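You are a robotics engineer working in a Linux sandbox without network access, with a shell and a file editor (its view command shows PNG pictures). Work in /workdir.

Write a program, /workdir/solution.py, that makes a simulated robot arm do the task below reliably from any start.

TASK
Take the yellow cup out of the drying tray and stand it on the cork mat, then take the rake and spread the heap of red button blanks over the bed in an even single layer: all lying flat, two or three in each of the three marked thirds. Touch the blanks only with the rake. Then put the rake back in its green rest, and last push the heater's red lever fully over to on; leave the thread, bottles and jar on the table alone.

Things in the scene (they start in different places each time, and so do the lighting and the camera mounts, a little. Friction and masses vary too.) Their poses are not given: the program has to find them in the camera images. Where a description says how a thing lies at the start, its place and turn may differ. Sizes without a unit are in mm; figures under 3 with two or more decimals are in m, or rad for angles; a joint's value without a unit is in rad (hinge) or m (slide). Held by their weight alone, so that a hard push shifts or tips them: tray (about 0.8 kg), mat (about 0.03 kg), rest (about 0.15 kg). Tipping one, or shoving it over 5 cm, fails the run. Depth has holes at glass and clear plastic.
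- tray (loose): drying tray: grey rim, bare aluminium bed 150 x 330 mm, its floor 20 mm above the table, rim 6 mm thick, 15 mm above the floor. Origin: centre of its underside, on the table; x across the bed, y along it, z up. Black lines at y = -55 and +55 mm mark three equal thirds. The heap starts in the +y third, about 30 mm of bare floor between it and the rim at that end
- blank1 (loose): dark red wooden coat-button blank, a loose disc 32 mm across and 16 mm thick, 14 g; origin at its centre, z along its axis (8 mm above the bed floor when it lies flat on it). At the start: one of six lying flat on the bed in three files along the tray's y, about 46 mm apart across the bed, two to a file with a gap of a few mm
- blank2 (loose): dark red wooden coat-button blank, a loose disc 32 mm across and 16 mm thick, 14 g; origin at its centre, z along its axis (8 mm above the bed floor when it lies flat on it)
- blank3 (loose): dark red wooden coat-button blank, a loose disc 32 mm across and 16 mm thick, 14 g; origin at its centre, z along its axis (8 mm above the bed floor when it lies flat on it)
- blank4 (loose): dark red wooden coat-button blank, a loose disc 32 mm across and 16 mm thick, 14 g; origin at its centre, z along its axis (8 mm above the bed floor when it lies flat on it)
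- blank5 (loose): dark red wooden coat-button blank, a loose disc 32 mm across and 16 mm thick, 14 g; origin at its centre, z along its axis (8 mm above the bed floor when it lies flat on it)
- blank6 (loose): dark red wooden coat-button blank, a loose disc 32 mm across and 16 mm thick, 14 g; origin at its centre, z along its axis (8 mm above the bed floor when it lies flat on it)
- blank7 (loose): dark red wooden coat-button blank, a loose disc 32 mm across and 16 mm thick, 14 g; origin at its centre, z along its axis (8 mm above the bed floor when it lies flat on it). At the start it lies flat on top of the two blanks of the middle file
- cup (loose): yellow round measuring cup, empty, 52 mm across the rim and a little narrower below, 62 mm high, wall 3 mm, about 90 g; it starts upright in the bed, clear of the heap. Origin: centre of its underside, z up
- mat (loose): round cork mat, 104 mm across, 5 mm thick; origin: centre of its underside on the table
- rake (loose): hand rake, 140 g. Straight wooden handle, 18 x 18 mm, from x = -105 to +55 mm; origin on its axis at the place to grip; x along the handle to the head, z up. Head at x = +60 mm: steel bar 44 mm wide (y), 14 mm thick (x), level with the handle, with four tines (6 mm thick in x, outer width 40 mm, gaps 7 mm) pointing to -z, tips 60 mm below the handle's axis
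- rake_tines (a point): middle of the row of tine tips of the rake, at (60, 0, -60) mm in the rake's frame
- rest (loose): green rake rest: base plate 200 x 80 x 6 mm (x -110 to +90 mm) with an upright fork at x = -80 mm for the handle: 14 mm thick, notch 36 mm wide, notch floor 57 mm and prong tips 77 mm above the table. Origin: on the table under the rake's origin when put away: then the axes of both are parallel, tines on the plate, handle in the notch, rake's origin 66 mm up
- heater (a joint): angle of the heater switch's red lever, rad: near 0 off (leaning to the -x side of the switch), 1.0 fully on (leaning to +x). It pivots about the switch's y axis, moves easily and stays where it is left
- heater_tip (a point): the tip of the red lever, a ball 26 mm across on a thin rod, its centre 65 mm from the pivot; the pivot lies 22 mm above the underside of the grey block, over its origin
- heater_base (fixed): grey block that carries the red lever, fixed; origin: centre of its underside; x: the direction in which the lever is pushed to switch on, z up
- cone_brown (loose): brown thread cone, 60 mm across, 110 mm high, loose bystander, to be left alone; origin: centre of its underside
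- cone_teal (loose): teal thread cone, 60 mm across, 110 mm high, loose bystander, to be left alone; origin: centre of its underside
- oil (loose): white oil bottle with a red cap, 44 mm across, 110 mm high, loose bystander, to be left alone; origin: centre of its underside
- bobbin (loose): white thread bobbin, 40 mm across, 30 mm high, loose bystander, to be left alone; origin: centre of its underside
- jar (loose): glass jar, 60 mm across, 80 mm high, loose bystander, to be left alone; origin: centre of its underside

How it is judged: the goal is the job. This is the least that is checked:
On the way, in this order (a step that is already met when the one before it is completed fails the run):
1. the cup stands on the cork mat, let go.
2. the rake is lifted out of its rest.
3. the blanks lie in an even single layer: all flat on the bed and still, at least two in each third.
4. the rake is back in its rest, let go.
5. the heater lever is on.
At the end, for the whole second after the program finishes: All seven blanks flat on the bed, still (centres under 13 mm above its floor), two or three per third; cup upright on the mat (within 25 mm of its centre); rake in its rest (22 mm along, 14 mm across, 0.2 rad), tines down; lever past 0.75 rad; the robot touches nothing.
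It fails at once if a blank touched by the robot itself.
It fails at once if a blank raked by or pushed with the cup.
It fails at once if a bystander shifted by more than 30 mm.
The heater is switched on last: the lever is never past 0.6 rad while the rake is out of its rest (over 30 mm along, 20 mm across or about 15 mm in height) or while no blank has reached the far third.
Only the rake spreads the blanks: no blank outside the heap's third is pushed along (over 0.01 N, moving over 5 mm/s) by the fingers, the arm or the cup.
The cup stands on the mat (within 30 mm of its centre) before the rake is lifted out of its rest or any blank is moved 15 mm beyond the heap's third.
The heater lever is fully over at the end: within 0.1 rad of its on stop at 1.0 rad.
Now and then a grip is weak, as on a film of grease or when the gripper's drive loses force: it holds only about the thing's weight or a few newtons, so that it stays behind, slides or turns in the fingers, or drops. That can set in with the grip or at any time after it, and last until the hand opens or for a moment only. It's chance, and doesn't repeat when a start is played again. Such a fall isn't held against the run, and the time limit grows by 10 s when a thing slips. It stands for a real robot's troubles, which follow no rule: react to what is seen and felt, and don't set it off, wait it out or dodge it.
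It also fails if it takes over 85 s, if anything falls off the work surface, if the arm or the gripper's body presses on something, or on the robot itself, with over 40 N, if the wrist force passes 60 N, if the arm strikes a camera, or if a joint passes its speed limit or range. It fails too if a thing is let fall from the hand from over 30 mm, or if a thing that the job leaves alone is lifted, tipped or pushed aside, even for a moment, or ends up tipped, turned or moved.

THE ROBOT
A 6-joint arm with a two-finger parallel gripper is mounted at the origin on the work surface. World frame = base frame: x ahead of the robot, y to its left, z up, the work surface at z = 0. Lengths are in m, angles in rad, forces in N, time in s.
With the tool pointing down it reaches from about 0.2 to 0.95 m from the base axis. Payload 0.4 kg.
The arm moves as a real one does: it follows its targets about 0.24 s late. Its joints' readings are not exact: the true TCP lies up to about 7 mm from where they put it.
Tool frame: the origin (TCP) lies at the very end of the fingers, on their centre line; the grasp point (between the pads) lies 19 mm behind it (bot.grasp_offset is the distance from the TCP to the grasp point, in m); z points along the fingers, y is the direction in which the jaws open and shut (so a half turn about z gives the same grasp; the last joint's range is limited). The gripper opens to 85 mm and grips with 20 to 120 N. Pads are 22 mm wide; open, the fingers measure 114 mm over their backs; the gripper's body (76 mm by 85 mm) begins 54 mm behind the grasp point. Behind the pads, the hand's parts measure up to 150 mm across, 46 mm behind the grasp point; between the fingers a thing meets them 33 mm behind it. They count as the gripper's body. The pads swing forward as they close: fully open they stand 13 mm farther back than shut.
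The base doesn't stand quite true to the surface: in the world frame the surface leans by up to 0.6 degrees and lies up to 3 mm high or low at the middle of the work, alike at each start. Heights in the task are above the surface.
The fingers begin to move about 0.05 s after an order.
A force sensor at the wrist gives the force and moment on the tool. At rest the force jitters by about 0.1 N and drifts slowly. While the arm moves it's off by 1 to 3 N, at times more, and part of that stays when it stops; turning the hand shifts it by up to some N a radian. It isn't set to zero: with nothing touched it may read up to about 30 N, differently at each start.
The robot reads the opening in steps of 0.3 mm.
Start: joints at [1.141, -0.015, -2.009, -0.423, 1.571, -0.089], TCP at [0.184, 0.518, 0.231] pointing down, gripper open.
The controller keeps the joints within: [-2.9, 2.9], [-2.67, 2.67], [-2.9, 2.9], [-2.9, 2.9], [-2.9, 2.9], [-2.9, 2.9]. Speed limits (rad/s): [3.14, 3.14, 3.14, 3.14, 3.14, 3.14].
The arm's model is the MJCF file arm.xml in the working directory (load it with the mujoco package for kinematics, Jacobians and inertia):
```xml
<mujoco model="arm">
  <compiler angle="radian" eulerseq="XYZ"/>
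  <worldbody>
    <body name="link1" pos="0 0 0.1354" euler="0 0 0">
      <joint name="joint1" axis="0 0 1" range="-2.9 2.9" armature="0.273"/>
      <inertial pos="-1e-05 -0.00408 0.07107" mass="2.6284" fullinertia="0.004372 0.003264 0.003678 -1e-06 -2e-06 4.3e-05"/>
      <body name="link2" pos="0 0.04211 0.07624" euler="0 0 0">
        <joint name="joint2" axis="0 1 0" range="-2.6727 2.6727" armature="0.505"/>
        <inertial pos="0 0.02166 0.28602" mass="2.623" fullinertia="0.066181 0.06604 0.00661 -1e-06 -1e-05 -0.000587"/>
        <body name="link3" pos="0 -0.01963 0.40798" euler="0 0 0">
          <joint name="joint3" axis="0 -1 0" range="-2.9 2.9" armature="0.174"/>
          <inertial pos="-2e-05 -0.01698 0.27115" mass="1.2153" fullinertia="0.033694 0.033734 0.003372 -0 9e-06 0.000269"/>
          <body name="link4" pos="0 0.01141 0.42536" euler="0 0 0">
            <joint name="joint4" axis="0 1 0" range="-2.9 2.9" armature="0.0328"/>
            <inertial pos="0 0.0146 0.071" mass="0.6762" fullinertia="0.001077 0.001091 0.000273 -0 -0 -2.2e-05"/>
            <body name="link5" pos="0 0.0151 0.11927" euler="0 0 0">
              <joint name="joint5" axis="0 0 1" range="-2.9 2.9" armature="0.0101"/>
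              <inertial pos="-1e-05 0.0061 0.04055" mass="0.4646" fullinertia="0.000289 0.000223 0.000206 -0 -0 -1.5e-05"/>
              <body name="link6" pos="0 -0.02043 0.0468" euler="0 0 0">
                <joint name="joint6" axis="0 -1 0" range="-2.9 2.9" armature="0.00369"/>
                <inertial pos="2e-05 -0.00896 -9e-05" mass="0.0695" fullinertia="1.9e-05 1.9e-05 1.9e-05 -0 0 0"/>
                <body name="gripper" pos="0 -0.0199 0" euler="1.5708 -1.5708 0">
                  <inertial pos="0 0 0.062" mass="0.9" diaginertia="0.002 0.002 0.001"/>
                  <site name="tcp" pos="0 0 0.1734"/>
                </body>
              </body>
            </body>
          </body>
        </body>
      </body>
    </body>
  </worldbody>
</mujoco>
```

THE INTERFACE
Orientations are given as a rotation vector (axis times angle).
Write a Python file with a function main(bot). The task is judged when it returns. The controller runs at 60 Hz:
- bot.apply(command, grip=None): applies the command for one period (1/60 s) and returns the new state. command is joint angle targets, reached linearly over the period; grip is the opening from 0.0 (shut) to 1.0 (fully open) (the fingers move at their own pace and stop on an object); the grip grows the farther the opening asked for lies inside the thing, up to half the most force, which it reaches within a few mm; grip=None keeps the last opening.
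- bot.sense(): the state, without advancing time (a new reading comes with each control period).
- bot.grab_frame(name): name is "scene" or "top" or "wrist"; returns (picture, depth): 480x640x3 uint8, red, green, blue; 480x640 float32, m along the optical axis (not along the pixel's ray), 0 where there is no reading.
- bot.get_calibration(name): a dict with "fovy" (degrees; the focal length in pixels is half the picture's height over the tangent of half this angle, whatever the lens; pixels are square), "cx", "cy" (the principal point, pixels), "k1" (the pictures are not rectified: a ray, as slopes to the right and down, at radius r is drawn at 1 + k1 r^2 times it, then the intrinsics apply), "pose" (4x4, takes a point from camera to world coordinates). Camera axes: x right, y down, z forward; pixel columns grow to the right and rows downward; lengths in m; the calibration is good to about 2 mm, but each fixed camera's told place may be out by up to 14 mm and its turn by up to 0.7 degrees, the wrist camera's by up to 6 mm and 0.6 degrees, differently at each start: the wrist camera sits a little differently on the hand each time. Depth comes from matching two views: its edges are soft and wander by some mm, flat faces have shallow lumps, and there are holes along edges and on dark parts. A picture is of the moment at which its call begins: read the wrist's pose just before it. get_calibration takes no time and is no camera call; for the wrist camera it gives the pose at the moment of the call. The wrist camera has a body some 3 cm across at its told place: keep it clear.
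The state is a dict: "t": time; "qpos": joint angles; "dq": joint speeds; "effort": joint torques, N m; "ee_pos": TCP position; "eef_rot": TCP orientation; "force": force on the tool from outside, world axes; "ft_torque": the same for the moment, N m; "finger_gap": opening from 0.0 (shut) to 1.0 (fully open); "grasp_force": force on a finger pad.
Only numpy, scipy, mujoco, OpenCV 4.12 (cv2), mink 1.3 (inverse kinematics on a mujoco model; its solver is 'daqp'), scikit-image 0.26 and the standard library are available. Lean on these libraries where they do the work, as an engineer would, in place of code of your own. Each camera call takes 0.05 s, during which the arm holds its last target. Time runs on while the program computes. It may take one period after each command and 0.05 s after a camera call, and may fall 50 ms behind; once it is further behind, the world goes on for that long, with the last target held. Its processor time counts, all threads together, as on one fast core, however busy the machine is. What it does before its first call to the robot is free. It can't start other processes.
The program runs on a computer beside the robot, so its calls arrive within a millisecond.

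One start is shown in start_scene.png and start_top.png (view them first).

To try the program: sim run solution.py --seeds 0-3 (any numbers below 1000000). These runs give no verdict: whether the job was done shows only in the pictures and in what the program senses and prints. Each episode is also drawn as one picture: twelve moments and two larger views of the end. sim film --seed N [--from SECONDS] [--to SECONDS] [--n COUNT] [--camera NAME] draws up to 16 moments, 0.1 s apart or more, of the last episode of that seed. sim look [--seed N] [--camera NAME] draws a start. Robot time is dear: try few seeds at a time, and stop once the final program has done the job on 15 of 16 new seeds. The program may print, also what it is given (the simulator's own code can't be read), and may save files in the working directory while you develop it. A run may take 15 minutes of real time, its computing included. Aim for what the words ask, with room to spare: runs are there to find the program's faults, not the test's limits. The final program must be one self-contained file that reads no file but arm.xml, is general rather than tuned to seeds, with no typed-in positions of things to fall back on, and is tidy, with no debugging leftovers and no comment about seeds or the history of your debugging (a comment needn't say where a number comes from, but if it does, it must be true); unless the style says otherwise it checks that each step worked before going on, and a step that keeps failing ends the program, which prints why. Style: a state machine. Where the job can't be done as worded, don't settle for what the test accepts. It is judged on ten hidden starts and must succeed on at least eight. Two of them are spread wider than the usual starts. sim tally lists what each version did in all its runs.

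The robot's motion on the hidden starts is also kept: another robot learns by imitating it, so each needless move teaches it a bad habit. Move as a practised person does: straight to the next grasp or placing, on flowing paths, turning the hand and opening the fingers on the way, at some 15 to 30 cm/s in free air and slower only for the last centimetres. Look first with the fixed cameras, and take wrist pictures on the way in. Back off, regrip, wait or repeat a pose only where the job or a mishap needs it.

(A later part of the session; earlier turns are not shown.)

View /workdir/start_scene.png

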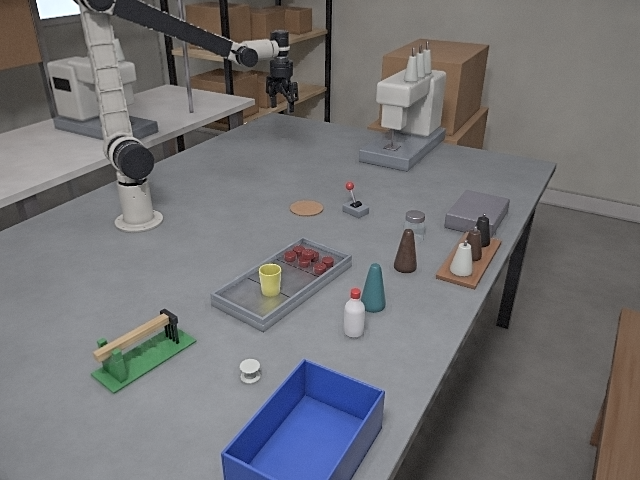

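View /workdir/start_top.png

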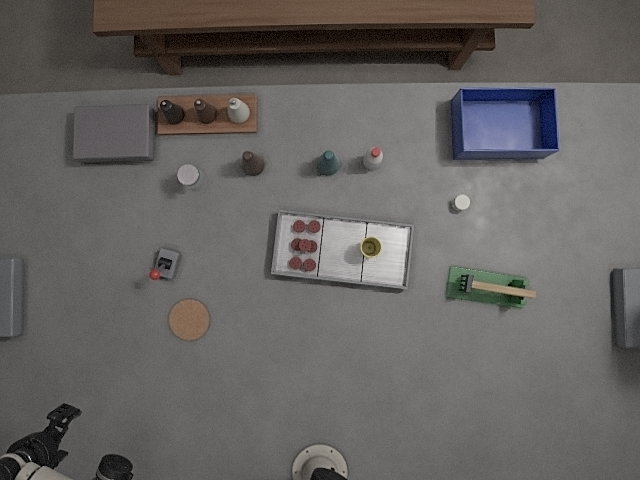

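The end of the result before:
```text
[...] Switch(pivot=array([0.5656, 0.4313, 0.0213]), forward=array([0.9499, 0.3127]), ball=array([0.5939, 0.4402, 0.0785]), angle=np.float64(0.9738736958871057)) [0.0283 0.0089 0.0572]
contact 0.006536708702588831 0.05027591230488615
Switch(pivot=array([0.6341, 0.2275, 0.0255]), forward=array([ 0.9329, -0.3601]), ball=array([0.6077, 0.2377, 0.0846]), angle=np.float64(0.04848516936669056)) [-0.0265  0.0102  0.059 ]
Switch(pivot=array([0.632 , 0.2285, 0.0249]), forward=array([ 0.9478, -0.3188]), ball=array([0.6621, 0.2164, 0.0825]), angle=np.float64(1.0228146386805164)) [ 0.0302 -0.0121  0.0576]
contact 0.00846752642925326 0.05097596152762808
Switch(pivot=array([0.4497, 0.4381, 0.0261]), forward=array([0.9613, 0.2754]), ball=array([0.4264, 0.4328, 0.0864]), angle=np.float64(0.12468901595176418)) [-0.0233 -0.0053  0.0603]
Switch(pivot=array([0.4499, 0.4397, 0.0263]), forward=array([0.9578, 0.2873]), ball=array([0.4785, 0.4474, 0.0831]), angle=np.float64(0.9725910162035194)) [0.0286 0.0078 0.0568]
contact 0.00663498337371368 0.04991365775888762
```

```bash
cd /workdir; PYTHONPATH=dev python3 - <<'E'
from ed import *
rep("slopes = local[..., :2] / local[..., 2:]","slopes = np.clip(local[..., :2] / np.maximum(local[..., 2:], 1e-3), -1, 1)")
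rep(" & (r2[..., 0] < 1)","")
rep("from scipy.optimize import least_squares","from scipy.optimize import least_squares, linear_sum_assignment")
between("    def share(self","    def blanks(self",'''    def cover(self, cells):
        """For a blank centred on each cell, the part of its footprint that lies on these cells."""
        return cv2.filter2D(cells.astype(np.float32), -1, self.disc / self.disc.sum(), borderType=cv2.BORDER_CONSTANT)

''')
rep('''        def cover(cells):
            return cv2.filter2D(cells.astype(np.float32), -1, self.disc / self.disc.sum(), borderType=cv2.BORDER_CONSTANT)

''','')
rep('''        score = -2 * cover(self.map == self.BARE)
        score[(np.abs(self.cells) > BED_HALF - BLANK_RADIUS + 0.003).any(-1)] = -1
''','''        score = np.where(self.inner, -2 * self.cover(self.map == self.BARE), -1)
''')
rep("match = cover(tops)","match = self.cover(tops)")
rep('''        self.map = np.full(''','''        self.inner = (np.abs(self.cells) < BED_HALF - BLANK_RADIUS + 0.003).all(-1)     # where a centre can be
        self.map = np.full(''')
between("    def likely_blanks","# ---------------------------------------------------------------- choosing",'''    def likely_blanks(self):
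        """Those seen, made up to seven with expected ones, each put in the nearest place that could hide it."""
        flat, proud = self.blanks()
        gaps = np.array([[distance(a, b) for b in self.expected] for a in flat]).reshape(len(flat), len(self.expected))
        matched = linear_sum_assignment(gaps ** 2)[1]
        unmatched = [spot for i, spot in enumerate(self.expected) if i not in matched]
        places = self.cells[self.inner & (self.cover(self.map == self.BARE) < 0.08)]
        for spot in unmatched[:max(0, BLANKS - len(flat) - len(proud))]:
            for other in flat:
                places = places[distance(places, other) > 2 * BLANK_RADIUS - 0.004]
            if len(places):
                flat.append(places[distance(places, spot).argmin()])
        return flat, proud


''')
rep("self.halt(self.pose)","self.halt(self.pose + np.r_[0.001 * against, 0, 0, 0])")
rep("min(switch.angle, 0.8), 0.87, 4)","min(switch.angle, 0.8), 0.88, 4)")
rep("arm.move(behind_ball(1.0, -0.005), 0.02, overlap=0.15, ramp=0.15)","arm.move(raised(behind_ball(1.0, -0.005), arm.goal[2]), 0.014, overlap=0.1, ramp=0.15)")
rep("switch.pivot[2] + LEVER * np.cos(lean) - 0.008","switch.pivot[2] + LEVER * np.cos(lean) - 0.009")
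save()
w=open('dev/wrap.py').read()
w=w.replace("r=s.b.apply(c,g);s.log","r=s.b.apply(c,g)\n        if _F.get('on') and _F['hide'] and r['grasp_force']>0.05: _F['gf']=r['grasp_force'];r=dict(r,grasp_force=61.)\n        else: _F['gf']=r['grasp_force']\n        s.log")
w=w.replace("def _fault(s,g): return g",'''_F={}
def _fault(s,g):
    if not _F.get('state') or _F.get('over'): return g
    st=s.b.sense();t=st['t']
    if 't0' not in _F and _cur[0]==_F['state'] and _cur[1]!=_F.get('last'):
        _F['last']=_cur[1];_F['n']-=1
        if _F['n']==0: _F['t0']=_cur[1]+_F['delay']
    if t<_F.get('t0',1e9): return g
    if not _F.get('on'):
        _F['on']=1;_F['g']=g;_F['c']=st['finger_gap']+(0.6 if g<.2 else 0.3)/85;print('  FAULT at %.2f'%t,st['ee_pos'].round(3))
    if g>_F['g']+.05 or t>_F['t0']+_F['dur']: _F['over']=1;_F['on']=0;return g
    if _F['level']==0: return _F['c']+5/85
    if t>_F['t0']+.12 and _F['gf']>0.01: _F['c']+=np.clip(_F['gf']-_F['level'],-3,8)*.008/85
    elif t>_F['t0']+.12: _F['c']-=.1/85
    return _F['c']''')
open('dev/wrap.py','w').write(w)
E
cat > dev/f.sh <<'E'
#!/bin/bash
# seed state n delay level dur hide
cd /workdir; f=dev/f_$1.py; cat solution.py dev/wrap.py > $f; echo "_F.update(state='$2',n=$3,delay=$4,level=$5,dur=$6,hide=$7)" >> $f; (echo "== $*"; sim run $f --seeds $1) > dev/f_$1.log 2>&1; cat dev/f_$1.log; rm $f
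E
chmod +x dev/f.sh; python3 dev/replay.py r25810 | sed -n 18,22p
dev/f.sh 6 survey 1 1.0 1.5 99 0 & dev/f.sh 7 rake_stroke 1 1.3 1.5 99 0 & dev/f.sh 8 place_cup 1 0.9 1.0 99 0 & dev/f.sh 9 lift_rake 1 0.05 0.5 99 1 & wait
```

```text
20.33 3 [[-58.0, -83.0], [46.0, 115.0], [45.0, 79.0], [-2.0, 112.0], [-2.0, 76.0], [-34.0, -120.0], [0.0, 28.0]] []
20.53 5 [[-59.0, -82.0], [46.0, 78.0], [4.0, 34.0], [46.0, 115.0], [-1.0, 78.0], [-2.0, 112.0], [-34.0, -120.0]] []
20.73 5 [[-59.0, -82.0], [46.0, 78.0], [4.0, 34.0], [46.0, 115.0], [-2.0, 78.0], [-2.0, 112.0], [-34.0, -120.0]] []
20.93 5 [[-59.0, -82.0], [46.0, 78.0], [-1.0, 78.0], [46.0, 114.0], [4.0, 35.0], [-2.0, 112.0], [-34.0, -120.0]] []
21.13 6 [[-59.0, -82.0], [46.0, 78.0], [47.0, 114.0], [-1.0, 78.0], [4.0, 35.0], [-2.0, 112.0], [-34.0, -120.0]] []
== 6 survey 1 1.0 1.5 99 0
seed 6: ran (38.01 s, 0.17 s of it while the program computed)
  peaks (forces smoothed over 0.04 s; joint_speed as a share of its limit): {'wrist_N': 16.4, 'joint_speed': 0.37}
  printed:
      FAULT at 15.05 [ 0.547 -0.305  0.123]
    15.2 s: the grip is weak; going to save_rake
      19.2 stroke [[-43, 142], [-43, 102], [-39, -66]] 0.006 flat [[46, 78], [46, 112], [-44, 75], [-43, 112], [-4, 114], [-2, 76]] proud [([-5.0, 95.0], None)]
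      22.8 stroke [[-4, 137], [-4, 14]] 0.0215 flat [[-59, -102], [46, 113], [47, 79], [-2, 115], [-2, 76], [-36, -86]] proud [([-4.0, 95.0], None)]
      25.1 stroke [[44, 143], [37, 103], [36, 39]] 0.006 flat [[-59, -101], [-2, 116], [47, 76], [-4, 24], [46, 113], [-3, 77], [-33, -83]] proud []
      27.4 return [[-59, -101], [-34, -82], [52, -11], [42, 18], [-4, 22], [-2, 76], [-2, 115]]
    approach_tray 0.0, take_cup 2.6, grip_cup 3.0, place_cup 4.5, leave_cup 8.7, take_rake 9.0, grip_rake 12.4, lift_rake 13.8, survey 14.0, save_rake 15.2, grip_rake 16.3, lift_rake 17.7, survey 18.0, survey 21.6, survey 24.3, survey 26.8, leave_rake 30.1, switch_on 30.4
    done at 36.5 /workdir/data/r26070_276.pkl
seed 6 drawn, picture: /workdir/pics/film_27_6.png
1 run
== 7 rake_stroke 1 1.3 1.5 99 0
seed 7: ran (38.9 s, 0.12 s of it while the program computed)
  peaks (forces smoothed over 0.04 s; joint_speed as a share of its limit): {'wrist_N': 12.86, 'joint_speed': 0.46}
  printed:
    11.8 s: the grip is weak; going to save_rake
      16.9 stroke [[-44, 146], [-41, 106], [-37, -66]] 0.006 flat [[-46, 116], [44, 114], [-44, 79], [42, 79], [-2, 114], [3, 80]] proud [([1.0, 95.0], None)]
      FAULT at 18.20 [0.529 0.171 0.075]
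    18.3 s: the grip is weak; going to save_rake
      21.3 stroke [[1, 138], [1, 17]] 0.0215 flat [[42, 78], [44, 113], [-42, 24], [-2, 114], [2, 79], [-44, -116]] proud [([1.0, 96.0], None)]
      23.8 stroke [[42, 143], [42, 103], [38, -66]] 0.006 flat [[-38, -8], [42, 78], [0, 36], [44, 113], [-2, 114], [-42, 23], [3, 79]] proud []
      28.7 return [[16, -106], [40, -86], [-39, -11], [-42, 22], [0, 36], [3, 79], [-2, 114]]
    approach_tray 0.0, take_cup 2.5, grip_cup 2.5, place_cup 4.1, leave_cup 7.1, take_rake 7.5, grip_rake 10.2, lift_rake 11.5, save_rake 11.8, grip_rake 13.3, lift_rake 14.0, survey 14.3, save_rake 18.3, grip_rake 19.1, lift_rake 20.2, survey 20.5, survey 22.8, survey 26.1, leave_rake 31.6, switch_on 31.9
    done at 37.4 /workdir/data/r26076_279.pkl
seed 7 drawn, picture: /workdir/pics/film_29_7.png
1 run
== 8 place_cup 1 0.9 1.0 99 0
seed 8: ran (40.0 s, 0.12 s of it while the program computed)
  peaks (forces smoothed over 0.04 s; joint_speed as a share of its limit): {'wrist_N': 12.43, 'joint_speed': 0.33}
  printed:
      FAULT at 5.42 [ 0.503 -0.089  0.106]
    5.9 s: the grip is weak; going to save_cup
    18.8 s: the grip is weak; going to save_rake
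      22.0 stroke [[-42, 144], [-41, 104], [-37, -66]] 0.006 flat [[42, 78], [48, 113], [-1, 79], [-2, 113], [-44, 114], [-48, 78]] proud [([1.0, 96.0], None)]
      25.6 stroke [[1, 138], [1, 17]] 0.0215 flat [[-59, -84], [42, 78], [48, 114], [-2, 114], [-2, 79], [-34, -128]] proud [([1.0, 96.0], None)]
      27.9 stroke [[46, 143], [41, 103], [37, 39]] 0.006 flat [[-58, -84], [-2, 114], [-2, 78], [48, 113], [2, 35], [43, 76], [-34, -128]] proud []
      30.5 return [[-59, -85], [-27, -85], [32, -11], [42, 18], [2, 32], [-1, 77], [-2, 112]]
    approach_tray 0.0, take_cup 2.7, grip_cup 3.0, place_cup 4.5, save_cup 5.9, grip_cup 7.6, place_cup 9.5, leave_cup 12.1, take_rake 12.4, grip_rake 15.6, lift_rake 16.9, survey 17.2, save_rake 18.8, grip_rake 20.2, lift_rake 21.6, survey 21.8, survey 24.4, survey 27.1, survey 29.7, leave_rake 32.8, switch_on 33.0
    done at 38.5 /workdir/data/r26091_280.pkl
seed 8 drawn, picture: /workdir/pics/film_30_8.png
1 run
== 9 lift_rake 1 0.05 0.5 99 1
seed 9: ran (38.65 s, 0.1 s of it while the program computed)
  peaks (forces smoothed over 0.04 s; joint_speed as a share of its limit): {'wrist_N': 11.87, 'joint_speed': 0.32}
  printed:
    4.9 s: the grip is weak; going to save_cup
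      FAULT at 14.55 [ 0.601 -0.293  0.058]
    15.0 s: the grip is weak; going to save_rake
      20.1 stroke [[-42, 144], [-42, 104], [-38, -66]] 0.006 flat [[44, 114], [48, 78], [-44, 114], [-49, 77], [-3, 114], [-1, 78]] proud [([5.0, 93.0], None)]
      23.7 stroke [[5, 135], [5, 17]] 0.0215 flat [[44, 114], [-59, -82], [48, 78], [-3, 115], [0, 79], [-34, -116]] proud [([5.0, 93.0], None)]
      26.2 stroke [[50, 144], [50, 39]] 0.006 flat [[-59, -81], [10, 32], [-2, 116], [44, 114], [48, 78], [-2, 78], [-26, -82]] proud []
      28.7 return [[-26, -82], [-59, -82], [57, -11], [43, 17], [10, 30], [-1, 78], [-2, 115]]
    approach_tray 0.0, take_cup 2.4, grip_cup 2.8, place_cup 4.3, save_cup 4.9, grip_cup 6.5, place_cup 7.3, leave_cup 10.2, take_rake 10.6, grip_rake 13.1, lift_rake 14.5, survey 14.7, save_rake 15.0, grip_rake 16.5, lift_rake 18.0, survey 18.2, survey 22.5, survey 25.2, survey 27.9, leave_rake 31.1, switch_on 31.4
    done at 37.2 /workdir/data/r26096_275.pkl
seed 9 drawn, picture: /workdir/pics/film_28_9.png
1 run
```

```bash
cd /workdir; sim tally | tail -8; python3 dev/tr.py r26091 18.5 21.7 4; echo; python3 dev/tr.py r26096 4.5 7.4 4;echo; python3 dev/tr.py r26076 11.5 12.6 3; sim film --seed 8 --from 18.5 --to 22 --n 12
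```

```text
version 5, dev/rec.py: 3 runs, on seeds 3-5; peak wrist force 15 N, highest fall 3 mm, largest shift of a thing to be left alone 0 mm
version 6, dev/probe.py: 11 runs, on seeds 103,117,124,126,135,151,163,170,173,176-177; peak wrist force 0 N, highest fall 0 mm, largest shift of a thing to be left alone 0 mm
version 7, dev/rec.py: 4 runs, on seeds 124,135,170,177; peak wrist force 24 N, highest fall 3 mm, largest shift of a thing to be left alone 0 mm
version 8, dev/f_6.py: 1 runs, on seeds 6; peak wrist force 16 N, highest fall 36 mm, largest shift of a thing to be left alone 0 mm
version 9, dev/f_7.py: 1 runs, on seeds 7; peak wrist force 13 N, highest fall 3 mm, largest shift of a thing to be left alone 0 mm
version 10, dev/f_8.py: 1 runs, on seeds 8; peak wrist force 12 N, highest fall 7 mm, largest shift of a thing to be left alone 0 mm
version 11, dev/f_9.py: 1 runs, on seeds 9; peak wrist force 12 N, highest fall 2 mm, largest shift of a thing to be left alone 0 mm
The program as it stands hasn't run.
18.60 [ 531.4 -109.5  127.2] [-23.9  57.2  -0.6] F [ 1.4  1.9 -0.7] T [ 0.058 -0.035 -0.003] gap 16.8 cmd 4.0 gf 60.7
18.67 [525.4 -92.6 127.2] [-26.7  63.8  -0.6] F [ 2.3  0.3 -2.6] T [-0.037 -0.05  -0.009] gap 16.8 cmd 4.0 gf 60.7
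18.78 [513.4 -62.8 127.3] [-23.1  56.7  -0.6] F [ 2.1 -0.5 -1.2] T [-0.028  0.004 -0.004] gap 17.3 cmd 4.0 gf 28.5
18.90 [502.5 -33.1 127.3] [-18.5  43.8  -0.7] F [ 0.9  0.  -2.2] T [-0.051 -0.061  0.004] gap 16.5 cmd 4.0 gf 64.4
18.97 [496.3 -18.1 127.1] [-12.8  30.4  -0.6] F [ 0.2  0.5 -1.2] T [-0.03  -0.007 -0.015] gap 16.5 cmd 4.0 gf 64.1
19.03 [491.8  -3.5 127.1] [-10.3  21.6  -1.1] F [-0.4  2.  -0.5] T [ 0.287 -0.04  -0.007] gap 16.5 cmd 4.0 gf 64.2
19.10 [488.4   3.2 127. ] [-8.8 20.5 -1.6] F [-0.9 -0.6  0.2] T [-0.047 -0.024 -0.006] gap 16.5 cmd 4.0 gf 64.2
19.17 [485.7  10.  126.8] [-8.  19.2 -3.3] F [-0.7  0.  -1. ] T [-0.029 -0.035 -0.002] gap 16.5 cmd 4.0 gf 64.2
19.23 [483.4  16.2 126.2] [-7.2 17.4 -8.6] F [ 0.3  1.4 -1.7] T [-0.028 -0.031 -0.012] gap 16.5 cmd 4.0 gf 64.2
19.30 [481.4  21.4 125. ] [ -5.9  14.3 -18.6] F [ 0.6  0.2 -0.6] T [-0.024 -0.032 -0.   ] gap 16.5 cmd 4.0 gf 64.2
19.37 [479.9  26.2 122.6] [ -4.5   9.9 -29.8] F [1.2 0.9 0.2] T [-0.014 -0.029 -0.005] gap 16.5 cmd 4.0 gf 64.2
19.43 [479.   29.9 117.1] [ -3.6   6.2 -34.5] F [-0.2  0.9  0.9] T [-0.025 -0.041 -0.004] gap 16.5 cmd 4.0 gf 64.2
19.50 [477.9  32.4 108.4] [ -2.5   3.6 -30.9] F [ 0.8  1.  -1.7] T [-0.024 -0.028 -0.005] gap 16.5 cmd 4.0 gf 64.2
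19.57 [476.9  34.   99.1] [ -1.5   2.  -23.9] F [ 0.7  0.6 -2.8] T [-0.032 -0.033 -0.009] gap 16.5 cmd 4.0 gf 64.2
19.63 [476.2  35.   91.1] [ -0.8   1.1 -17.9] F [-1.1  1.  -0.8] T [-0.037 -0.035 -0.013] gap 16.5 cmd 4.0 gf 64.2
19.70 [475.8  35.5  85.2] [ -0.5   0.5 -14. ] F [-0.2  2.  -0.6] T [-0.041 -0.033 -0.014] gap 16.5 cmd 4.0 gf 64.2
19.77 [475.8  35.7  80.7] [ -0.4   0.3 -11.1] F [ 0.  -0.1 -1.3] T [-0.039 -0.042 -0.006] gap 16.5 cmd 4.0 gf 64.2
19.83 [475.7  35.8  77.1] [-0.4  0.2 -8. ] F [-0.2  0.5 -1. ] T [-0.042 -0.04  -0.011] gap 16.5 cmd 4.0 gf 64.2
19.90 [476.2  35.8  74.9] [-0.9  0.3 -5.8] F [-1.4  0.   5.2] T [0.25  0.082 0.079] gap 16.5 cmd 4.0 gf 65.0
19.97 [477.5  35.5  74.4] [-1.3  0.3  1.5] F [0.4 2.  4.3] T [ 0.346 -0.001  0.028] gap 17.9 cmd 45.0 gf 8.9
20.03 [476.4  34.3  73.1] [-0.2  1.5  2.8] F [-0.6  0.9  0.2] T [-0.032 -0.005 -0.009] gap 27.3 cmd 45.0 gf 0.0
20.10 [476.1  34.1  72.9] [0.2 1.7 3. ] F [0.3 0.4 0.3] T [-0.047 -0.029 -0.011] gap 37.1 cmd 45.0 gf 0.0
20.17 [475.7  33.8  73. ] [0.6 2.  2.9] F [ 0.1  0.2 -0.1] T [-0.039 -0.035 -0.003] gap 44.7 cmd 45.0 gf 0.0
20.28 [475.3  34.6  73.7] [0.9 1.2 3.3] F [0.3 0.1 0.3] T [-0.047 -0.044 -0.004] gap 44.9 cmd 45.0 gf 0.0
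20.35 [475.2  35.   74.1] [1.  0.8 8.3] F [ 0.5 -0.2 -0.1] T [-0.038 -0.039 -0.002] gap 44.9 cmd 45.0 gf 0.0
20.42 [474.8  35.3  74.9] [ 1.4  0.5 12.3] F [ 0.   0.1 -0.3] T [-0.035 -0.042 -0.004] gap 44.9 cmd 45.0 gf 0.0
20.48 [474.4  35.5  77. ] [ 1.9  0.1 13.3] F [-0.9  0.7 -0.4] T [-0.042 -0.027 -0.011] gap 44.9 cmd 45.0 gf 0.0
20.55 [474.9  35.7  80.6] [ 1.6 -0.9 10.3] F [-0.5  0.4  0.1] T [-0.038 -0.039 -0.01 ] gap 44.9 cmd 45.0 gf 0.0
20.62 [475.5  36.4  84.2] [ 1.4 -3.6  6.7] F [0.8 0.2 0.2] T [-0.043 -0.032 -0.012] gap 44.9 cmd 45.0 gf 0.0
20.68 [475.8  39.1  86.9] [ 1.6 -9.2  2.9] F [-0.1  2.5  0.8] T [ 0.02  -0.014 -0.008] gap 44.9 cmd 45.0 gf 0.0
20.75 [476.   37.2  88.2] [ 1.9 -9.9 -2.6] F [-0.6  1.1  0.2] T [-0.037 -0.033 -0.003] gap 44.9 cmd 45.0 gf 0.0
20.82 [476.3  35.3  88.4] [ 1.9 -9.7 -9.9] F [ 0.4  0.4 -0.6] T [-0.068 -0.049 -0.001] gap 44.9 cmd 45.0 gf 0.0
20.88 [477.1  33.1  87.8] [  1.2  -8.2 -16.3] F [0.  0.9 0.8] T [-0.125 -0.05  -0.014] gap 44.9 cmd 45.0 gf 0.0
20.95 [477.7  30.4  84.8] [  0.6  -5.5 -17.3] F [ 0.8  0.3 -0. ] T [-0.147 -0.058 -0.012] gap 44.9 cmd 45.0 gf 0.0
21.02 [478.   27.5  80.3] [  0.4  -2.6 -13.9] F [0.1 0.3 0.5] T [-0.195 -0.075 -0.027] gap 44.9 cmd 45.0 gf 0.0
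21.08 [477.5  26.6  75.8] [ 0.8 -1.7 -9.3] F [-0.4  0.6 -0.5] T [-0.238 -0.047 -0.001] gap 44.9 cmd 45.0 gf 0.0
21.15 [477.9  26.   72.7] [ 0.5 -1.1 -6.3] F [ 0.3 -0.5 -0.1] T [-0.229 -0.062 -0.007] gap 44.9 cmd 45.0 gf 0.0
21.22 [478.2  25.6  70.6] [ 0.1 -0.7 -4.2] F [ 0.9 -0.8 -0.3] T [-0.227 -0.067 -0.004] gap 44.9 cmd 45.0 gf 0.0
21.28 [478.4  25.4  69.2] [-0.1 -0.5 -2.8] F [ 0.7 -0.3  0. ] T [-0.225 -0.05   0.   ] gap 44.9 cmd 4.0 gf 0.0
21.35 [478.6  25.2  68.3] [-0.2 -0.3 -1.9] F [ 0.1  0.7 -0.6] T [-0.233 -0.054 -0.008] gap 36.8 cmd 4.0 gf 0.0
21.42 [478.6  25.2  67.7] [-0.3 -0.3 -1.3] F [ 0.4  0.2 -0.4] T [-0.22  -0.064 -0.001] gap 26.8 cmd 4.0 gf 0.0
21.48 [478.7  25.1  67.4] [-0.4 -0.2 -1. ] F [-2.2 -0.4  4. ] T [-0.116  0.113  0.039] gap 17.1 cmd 4.0 gf 23.0
21.55 [479.1  25.1  67.5] [-0.7 -0.2 -1.1] F [-0.3  0.2  2.6] T [-0.072  0.105  0.037] gap 16.0 cmd 4.0 gf 59.0
21.62 [479.1  25.1  67.5] [-0.8 -0.2 -0.9] F [-0.6  0.2  3.2] T [-0.03   0.119  0.045] gap 16.0 cmd 4.0 gf 59.1
21.68 [479.2  25.1  67.5] [-0.8 -0.2  1.6] F [-0.5  0.5  3.9] T [0.017 0.09  0.037] gap 16.0 cmd 4.0 gf 59.1

4.53 [617.1   8.9  54.1] [-0.5 -0.5 19. ] F [0.9 0.1 4. ] T [-0.034 -0.224 -0.008] gap 49.5 cmd 36.0 gf 61.7
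4.60 [614.9   8.6  54.7] [ 1.7 -0.1 31.3] F [-0.2  0.2 -2.1] T [-0.013  0.02  -0.007] gap 49.5 cmd 36.0 gf 62.1
4.72 [613.1   8.6  64.9] [ 3.5  2.  34. ] F [ 1.5 -0.8 -1.8] T [-0.     0.018 -0.014] gap 49.5 cmd 36.0 gf 62.1
4.78 [614.2   8.5  74.3] [ 2.3 10.4 32. ] F [ 0.3 -0.9 -0.6] T [-0.014 -0.029  0.024] gap 49.3 cmd 36.0 gf 60.7
4.85 [615.1   8.5  83.7] [ 1.3 23.4 23.5] F [-0.1 -1.4 -1.3] T [-0.142 -0.002 -0.01 ] gap 49.0 cmd 36.0 gf 49.6
4.92 [616.   12.2  92.3] [ 0.1 35.2 14.9] F [ 0.4 -0.   0.5] T [-0.075 -0.024 -0.015] gap 49.5 cmd 36.0 gf 19.9
5.03 [616.6  26.7 101.4] [-0.5 20.7  4.7] F [ 1.2 -1.2 -1.5] T [-0.009 -0.022 -0.003] gap 49.5 cmd 36.0 gf 18.5
5.10 [616.3  36.2 103.7] [-0.2 11.2 -3.9] F [ 0.6 -0.2 -0. ] T [-0.017 -0.008 -0.012] gap 49.5 cmd 36.0 gf 18.5
5.17 [616.1  43.  104.3] [ -0.    4.3 -13.3] F [ 0.2  1.1 -0.3] T [ 0.145 -0.05  -0.007] gap 49.5 cmd 36.0 gf 18.4
5.23 [616.3  45.6 103.9] [ -0.2   1.8 -23.3] F [ 0.2  0.5 -0.3] T [ 0.064 -0.002 -0.005] gap 49.5 cmd 36.0 gf 18.4
5.30 [617.8  46.8 101.1] [ -1.7   0.5 -29.8] F [ 0.9 -0.3 -1.1] T [ 0.005 -0.02  -0.009] gap 49.5 cmd 36.0 gf 18.4
5.37 [618.6  47.3  95. ] [ -2.5   0.  -29.9] F [ 1.   0.2 -0.1] T [-0.005 -0.027 -0.007] gap 49.5 cmd 36.0 gf 18.4
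5.43 [618.   47.4  86.4] [ -1.8  -0.1 -24.5] F [ 0.9  0.2 -1.6] T [-0.012 -0.009 -0.014] gap 49.5 cmd 36.0 gf 18.4
5.50 [617.1  47.3  78.1] [ -1.   -0.  -18.3] F [-1.8  0.6 -1.1] T [-0.009 -0.012 -0.014] gap 49.5 cmd 36.0 gf 18.4
5.57 [616.7  47.1  71.6] [ -0.5   0.2 -13.8] F [-0.1 -0.3 -0.6] T [-0.019 -0.004 -0.014] gap 49.5 cmd 36.0 gf 18.4
5.63 [616.5  46.7  66.8] [ -0.4   0.6 -11. ] F [-0.1 -0.1 -0.8] T [-0.014 -0.004 -0.013] gap 49.5 cmd 36.0 gf 18.4
5.70 [616.5  46.1  63.2] [-0.4  1.2 -9.3] F [ 0.1 -1.3 -1.4] T [-0.009 -0.022 -0.012] gap 49.5 cmd 36.0 gf 18.4
5.77 [616.5  45.4  60.3] [-0.4  1.9 -7.6] F [ 0.3 -0.1 -0.6] T [-0.016 -0.013 -0.012] gap 49.5 cmd 36.0 gf 18.4
5.83 [616.5  44.5  57.8] [-0.3  2.9 -5.2] F [-0.2 -0.4 -1.4] T [-0.029 -0.014 -0.011] gap 49.5 cmd 36.0 gf 18.4
5.90 [616.3  45.3  55.9] [-0.2  2.  -3.3] F [-0.3 -0.2 -0.2] T [ 0.004 -0.008 -0.012] gap 49.5 cmd 36.0 gf 18.5
5.97 [616.8  46.5  55.1] [-0.6  0.8 -2.5] F [-0.6  0.4  1.1] T [-0.007  0.055 -0.013] gap 49.5 cmd 36.0 gf 18.5
6.03 [616.9  46.6  54.7] [-0.8  0.8 -2.1] F [-0.2  0.3  1.3] T [-0.021  0.053 -0.016] gap 49.5 cmd 36.0 gf 18.7
6.10 [616.9  46.6  54.2] [-0.8  0.7 -1.6] F [-0.   0.1  1.3] T [-0.019 -0.009 -0.019] gap 49.5 cmd 36.0 gf 18.8
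6.17 [616.9  46.5  53.9] [-0.8  0.8 -1.3] F [0.4 0.  1.4] T [-0.01  -0.075 -0.017] gap 49.5 cmd 36.0 gf 18.8
6.23 [616.8  46.6  53.7] [-0.7  0.8 -1.1] F [ 0.5 -0.3  1.5] T [-0.05  -0.077 -0.003] gap 49.5 cmd 36.0 gf 18.9
6.30 [616.7  46.8  53.4] [-0.5  0.6 -0.8] F [ 0.3 -0.4  1.3] T [-0.047 -0.069 -0.004] gap 49.5 cmd 36.0 gf 18.6
6.37 [616.5  46.9  53.1] [-0.4  0.4 -0.5] F [ 0.4 -0.5  1.1] T [-0.042 -0.065 -0.012] gap 49.5 cmd 36.0 gf 18.5
6.43 [616.4  47.1  52.9] [-0.3  0.3 -0.3] F [ 0.3 -0.4  1.1] T [-0.047 -0.071 -0.008] gap 49.5 cmd 85.0 gf 18.5
6.50 [615.9  47.2  52.4] [0.2 0.1 0.2] F [ 0.8  0.4 -0.2] T [-0.     0.004 -0.005] gap 55.5 cmd 85.0 gf 0.0
6.62 [615.5  47.4  51.9] [ 0.6 -0.1  0.7] F [ 0.1 -0.  -0.4] T [-0.001 -0.013 -0.015] gap 72.0 cmd 85.0 gf 0.0
6.68 [615.5  47.4  51.9] [ 0.5 -0.7  1. ] F [ 0.1 -0.  -0.3] T [-0.009 -0.017 -0.002] gap 80.7 cmd 85.0 gf 0.0
6.75 [615.5  47.4  51.9] [ 0.4 -1.3  1.3] F [ 0.1 -0.1 -0.5] T [-0.007 -0.015 -0.008] gap 85.0 cmd 85.0 gf 0.0
6.82 [615.5  47.4  51.9] [ 0.3 -1.9  1.6] F [ 0.1  0.  -0.2] T [-0.012 -0.014 -0.011] gap 85.0 cmd 85.0 gf 0.0
6.88 [615.5  47.5  51.9] [ 0.2 -2.3  1.8] F [ 0.  -0.2 -0.3] T [-0.014 -0.015 -0.009] gap 85.0 cmd 85.0 gf 0.0
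6.95 [615.5  47.4  51.8] [ 0.2 -2.3  1.9] F [ 0.1 -0.2 -0.1] T [ 0.003 -0.018 -0.013] gap 83.7 cmd 36.0 gf 0.0
7.02 [615.4  47.   51.8] [ 0.3 -2.   2. ] F [-0.2 -0.1 -0.3] T [-0.004 -0.016 -0.012] gap 75.0 cmd 36.0 gf 0.0
7.08 [615.4  46.5  51.7] [ 0.4 -1.4  2. ] F [ 0.2 -0.4 -0.7] T [-0.007 -0.017 -0.006] gap 66.1 cmd 36.0 gf 0.0
7.15 [615.3  46.1  51.8] [ 0.4 -1.   1.9] F [ 0.1 -0.5 -0.6] T [-0.014 -0.02  -0.007] gap 56.3 cmd 36.0 gf 0.0
7.22 [615.7  46.   52.6] [ 0.  -1.   1.1] F [ 2.6 -0.3  1. ] T [ 0.002 -0.23  -0.006] gap 48.7 cmd 36.0 gf 61.8
7.28 [615.3  46.2  52.5] [ 0.4 -1.1  1.2] F [-0.  -0.  -1.4] T [-0.001 -0.03  -0.014] gap 48.7 cmd 36.0 gf 61.9
7.35 [615.3  45.8  52.6] [ 0.4 -0.7  2.1] F [-0.1 -0.1 -1.1] T [-0.014 -0.013 -0.013] gap 48.7 cmd 36.0 gf 61.9

11.52 [ 586.  -299.    59.9] [-0.4  0.3 -1.1] F [-0.1 -0.1 -0.1] T [-0.003  0.027  0.023] gap 16.8 cmd 4.0 gf 60.9
11.57 [ 586.  -299.1   59.9] [-0.5  0.3 -1. ] F [ 0.3 -0.3  1.9] T [-0.01  -0.002  0.015] gap 16.8 cmd 4.0 gf 61.2
11.62 [ 586.  -299.1   59.9] [-0.5  0.3 -0. ] F [-0.  -0.2  2.4] T [ 0.016  0.055 -0.015] gap 16.8 cmd 4.0 gf 61.2
11.67 [ 586.1 -299.    59.9] [-0.5  0.3  2.9] F [ 0.7 -0.6  1.7] T [-0.066 -0.098 -0.024] gap 16.8 cmd 4.0 gf 61.2
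11.72 [ 586.1 -299.    59.9] [-0.5  0.3  8.3] F [ 0.6 -0.8  1.9] T [-0.063 -0.107 -0.043] gap 16.8 cmd 4.0 gf 61.3
11.77 [ 585.9 -298.9   59.7] [-0.4  0.2 16.3] F [ 1.1 -1.3  0.5] T [-0.095 -0.158  0.014] gap 17.6 cmd 4.0 gf 10.7
11.87 [ 584.1 -297.7   61.3] [ 1.5 -0.9 17.7] F [-0.6  0.1 -1.4] T [-0.003 -0.077  0.03 ] gap 17.9 cmd 4.0 gf 4.6
11.92 [ 583.6 -297.4   64.3] [ 1.9 -1.2 12.7] F [ 0.4  0.1 -0. ] T [-0.008 -0.087  0.026] gap 17.9 cmd 4.0 gf 4.2
11.97 [ 583.7 -297.4   67.5] [ 1.9 -1.3  5.9] F [ 0.7  0.6 -0.2] T [0.001 0.003 0.017] gap 17.9 cmd 4.0 gf 3.7
12.02 [ 583.8 -297.9   70.1] [ 1.8 -0.7  0.3] F [-0.4  0.4 -0.1] T [0.003 0.046 0.018] gap 17.9 cmd 4.0 gf 3.4
12.07 [ 583.8 -298.7   71.5] [ 1.7  0.1 -3.5] F [-0.6 -0.5 -0. ] T [-0.042  0.1    0.024] gap 17.9 cmd 4.0 gf 3.2
12.12 [ 584.1 -298.7   71.7] [ 1.5  0.2 -5.5] F [-0.3  0.  -0. ] T [0.02  0.058 0.025] gap 17.9 cmd 4.0 gf 3.9
12.17 [ 584.1 -298.7   71.7] [ 1.5  0.1 -7. ] F [-0.5 -0.1  0. ] T [-0.018  0.089  0.023] gap 17.9 cmd 4.0 gf 4.5
12.22 [ 584.5 -298.8   71.4] [ 1.1  0.2 -8.2] F [0.3 0.  0.9] T [-0.01   0.092  0.022] gap 17.9 cmd 4.0 gf 4.6
12.27 [ 584.9 -298.9   70.4] [ 0.7  0.3 -8.7] F [-0.  -0.1  0.6] T [-0.026  0.089  0.018] gap 17.9 cmd 4.0 gf 4.7
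12.32 [ 585.2 -299.    69. ] [ 0.4  0.4 -8.8] F [-0.4 -0.1  0.3] T [-0.019  0.1    0.024] gap 17.9 cmd 4.0 gf 5.0
12.37 [ 585.4 -299.    67.5] [ 0.1  0.5 -8.7] F [-0.8  0.3  0.6] T [-0.009  0.104  0.023] gap 17.9 cmd 4.0 gf 5.3
12.42 [ 585.7 -299.1   65.9] [-0.1  0.6 -7.9] F [-0.6 -0.1  0.4] T [-0.016  0.113  0.027] gap 17.9 cmd 4.0 gf 5.5
12.47 [ 586.  -299.2   64.4] [-0.4  0.6 -6.5] F [-1.3 -0.1  0.7] T [-0.013  0.107  0.025] gap 17.9 cmd 4.0 gf 5.8
12.52 [ 586.2 -299.2   63. ] [-0.6  0.7 -5.1] F [-1.1 -0.3  0.4] T [-0.017  0.113  0.023] gap 17.9 cmd 4.0 gf 6.1
12.57 [ 586.3 -299.3   61.9] [-0.8  0.7 -4. ] F [-0.7 -0.1  0.3] T [-0.011  0.097  0.018] gap 17.9 cmd 4.0 gf 5.1
picture: /workdir/pics/part_0_8.png
```

```bash
cd /workdir; python3 dev/tr.py r26070 15 16.5 3; python3 dev/fr.py r26070 14.5 18.5;  sim film --seed 6 --from 15 --to 18 --n 16
```

View /workdir/pics/a.png

View /workdir/pics/part_0_8.png

```text
15.02 [ 547.6 -313.9  123.4] [ 0.3 69.2 -0.2] F [-2.  -0.8 -0.9] T [ 0.01  -0.017  0.077] gap 17.1 cmd 4.0 gf 40.3
15.07 [ 547.8 -299.3  123.5] [ 0.3 68.6 -0.2] F [ 0.8 -1.2 -0.7] T [ 0.016 -0.001  0.081] gap 17.1 cmd 17.7 gf 40.3
15.17 [ 549.4 -268.2  123.5] [-0.9 55.3 -0.3] F [-0.6  1.1 -1.7] T [0.003 0.014 0.059] gap 17.6 cmd 17.7 gf 10.0
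15.27 [ 549.9 -242.5  123.6] [-1.3 36.2 -0.3] F [ 0.1  0.3 -3. ] T [0.023 0.028 0.062] gap 17.9 cmd 17.8 gf 7.4
15.32 [ 550.1 -231.3  123.5] [-1.7 26.3 -1.2] F [-0.6  0.6 -2.1] T [0.029 0.023 0.077] gap 17.9 cmd 18.0 gf 3.8
15.37 [ 550.5 -222.1  123.6] [-2.9 21.  -4. ] F [ 0.   2.1 -0.4] T [ 0.162 -0.032  0.084] gap 17.9 cmd 18.0 gf 0.1
15.42 [ 550.6 -216.6  124.1] [-4.1 20.8 -8.2] F [0.2 1.  0.4] T [ 0.035 -0.013  0.086] gap 17.9 cmd 17.9 gf 0.0
15.47 [ 550.4 -211.8  123.7] [ -4.9  20.8 -11.2] F [-0.8  0.  -0.2] T [ 0.022 -0.002  0.078] gap 17.9 cmd 17.6 gf 0.0
15.52 [ 549.7 -207.3  122.2] [ -5.1  20.8 -14. ] F [-0.4 -1.2  1. ] T [ 0.    -0.006  0.067] gap 17.6 cmd 17.3 gf 0.0
15.57 [ 548.7 -202.9  119.8] [ -4.9  20.2 -17.6] F [-1.1  0.4 -0.4] T [ 0.011 -0.004  0.078] gap 17.3 cmd 17.0 gf 0.0
15.62 [ 547.7 -198.5  117. ] [ -4.4  18.5 -21.5] F [ 0.3  0.2 -0.5] T [ 0.015 -0.017  0.088] gap 17.1 cmd 16.7 gf 0.0
15.67 [ 546.8 -194.2  114.1] [ -3.8  15.7 -24.7] F [-0.5  0.7  0.3] T [0.025 0.032 0.079] gap 16.8 cmd 16.4 gf 0.0
15.72 [ 546.3 -190.5  110.5] [ -3.4  12.3 -25.5] F [-0.5  0.6  0.7] T [0.051 0.    0.102] gap 16.5 cmd 16.1 gf 0.0
15.77 [ 545.5 -187.1  105.6] [ -2.6   8.9 -23. ] F [-0.2 -1.2 -0.5] T [0.042 0.015 0.086] gap 16.0 cmd 15.8 gf 0.0
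15.82 [ 544.6 -184.4  100.1] [ -1.8   6.2 -19.2] F [ 0.4 -0.4 -0.1] T [ 0.029 -0.008  0.092] gap 15.7 cmd 15.5 gf 0.0
15.87 [ 543.9 -182.5   95.1] [ -1.    4.3 -15.7] F [ 0.1 -0.9 -1. ] T [ 0.022 -0.006  0.091] gap 15.4 cmd 15.2 gf 0.0
15.92 [ 543.5 -181.1   90.9] [ -0.6   2.9 -13. ] F [-0.5  0.2 -0.7] T [0.025 0.006 0.087] gap 15.2 cmd 14.9 gf 0.0
15.97 [ 543.6 -180.4   88. ] [ -0.7   2.2 -11.6] F [-4.   0.9 10.5] T [0.216 0.441 0.092] gap 14.9 cmd 14.6 gf 6.2
16.02 [ 545.6 -180.7   88. ] [ -2.7   2.5 -12.6] F [-4.6  0.8 14.9] T [0.326 0.75  0.085] gap 14.6 cmd 14.7 gf 6.7
16.07 [ 547.  -181.    87.8] [-1.5  0.3  1.1] F [-5.1  1.8 18.4] T [0.397 0.828 0.065] gap 14.6 cmd 45.0 gf 8.1
16.12 [ 547.2 -181.6   87.5] [-1.7  0.9  1.4] F [-3.3 -0.1 14.3] T [0.153 0.324 0.208] gap 20.6 cmd 45.0 gf 6.4
16.17 [ 546.7 -182.2   87.2] [-1.1  1.5  1.8] F [-2.3 -0.1  7.5] T [0.05  0.082 0.092] gap 27.9 cmd 45.0 gf 3.6
16.22 [ 546.2 -182.4   86.9] [-0.7  1.7  2.1] F [-1.3 -0.4  6.2] T [0.021 0.015 0.088] gap 35.5 cmd 45.0 gf 2.6
16.27 [ 545.5 -182.7   86.5] [0.  2.  2.5] F [-0.6 -1.2  2.1] T [0.021 0.013 0.099] gap 42.8 cmd 45.0 gf 0.9
16.37 [ 544.7 -182.6   86.4] [0.9 1.8 2.5] F [-0.7 -0.4  1.8] T [-0.041  0.044  0.078] gap 44.9 cmd 45.0 gf 0.8
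16.42 [ 544.4 -182.5   86.5] [1.4 1.  2.4] F [-0.3  0.1  1. ] T [0.008 0.045 0.086] gap 44.9 cmd 45.0 gf 0.5
16.47 [ 544.2 -182.5   86.6] [ 2.4 -1.4  2.3] F [-0.4 -0.5  0.7] T [-0.053  0.06   0.089] gap 44.9 cmd 45.0 gf 0.3
picture: /workdir/pics/part_1_6.png
```

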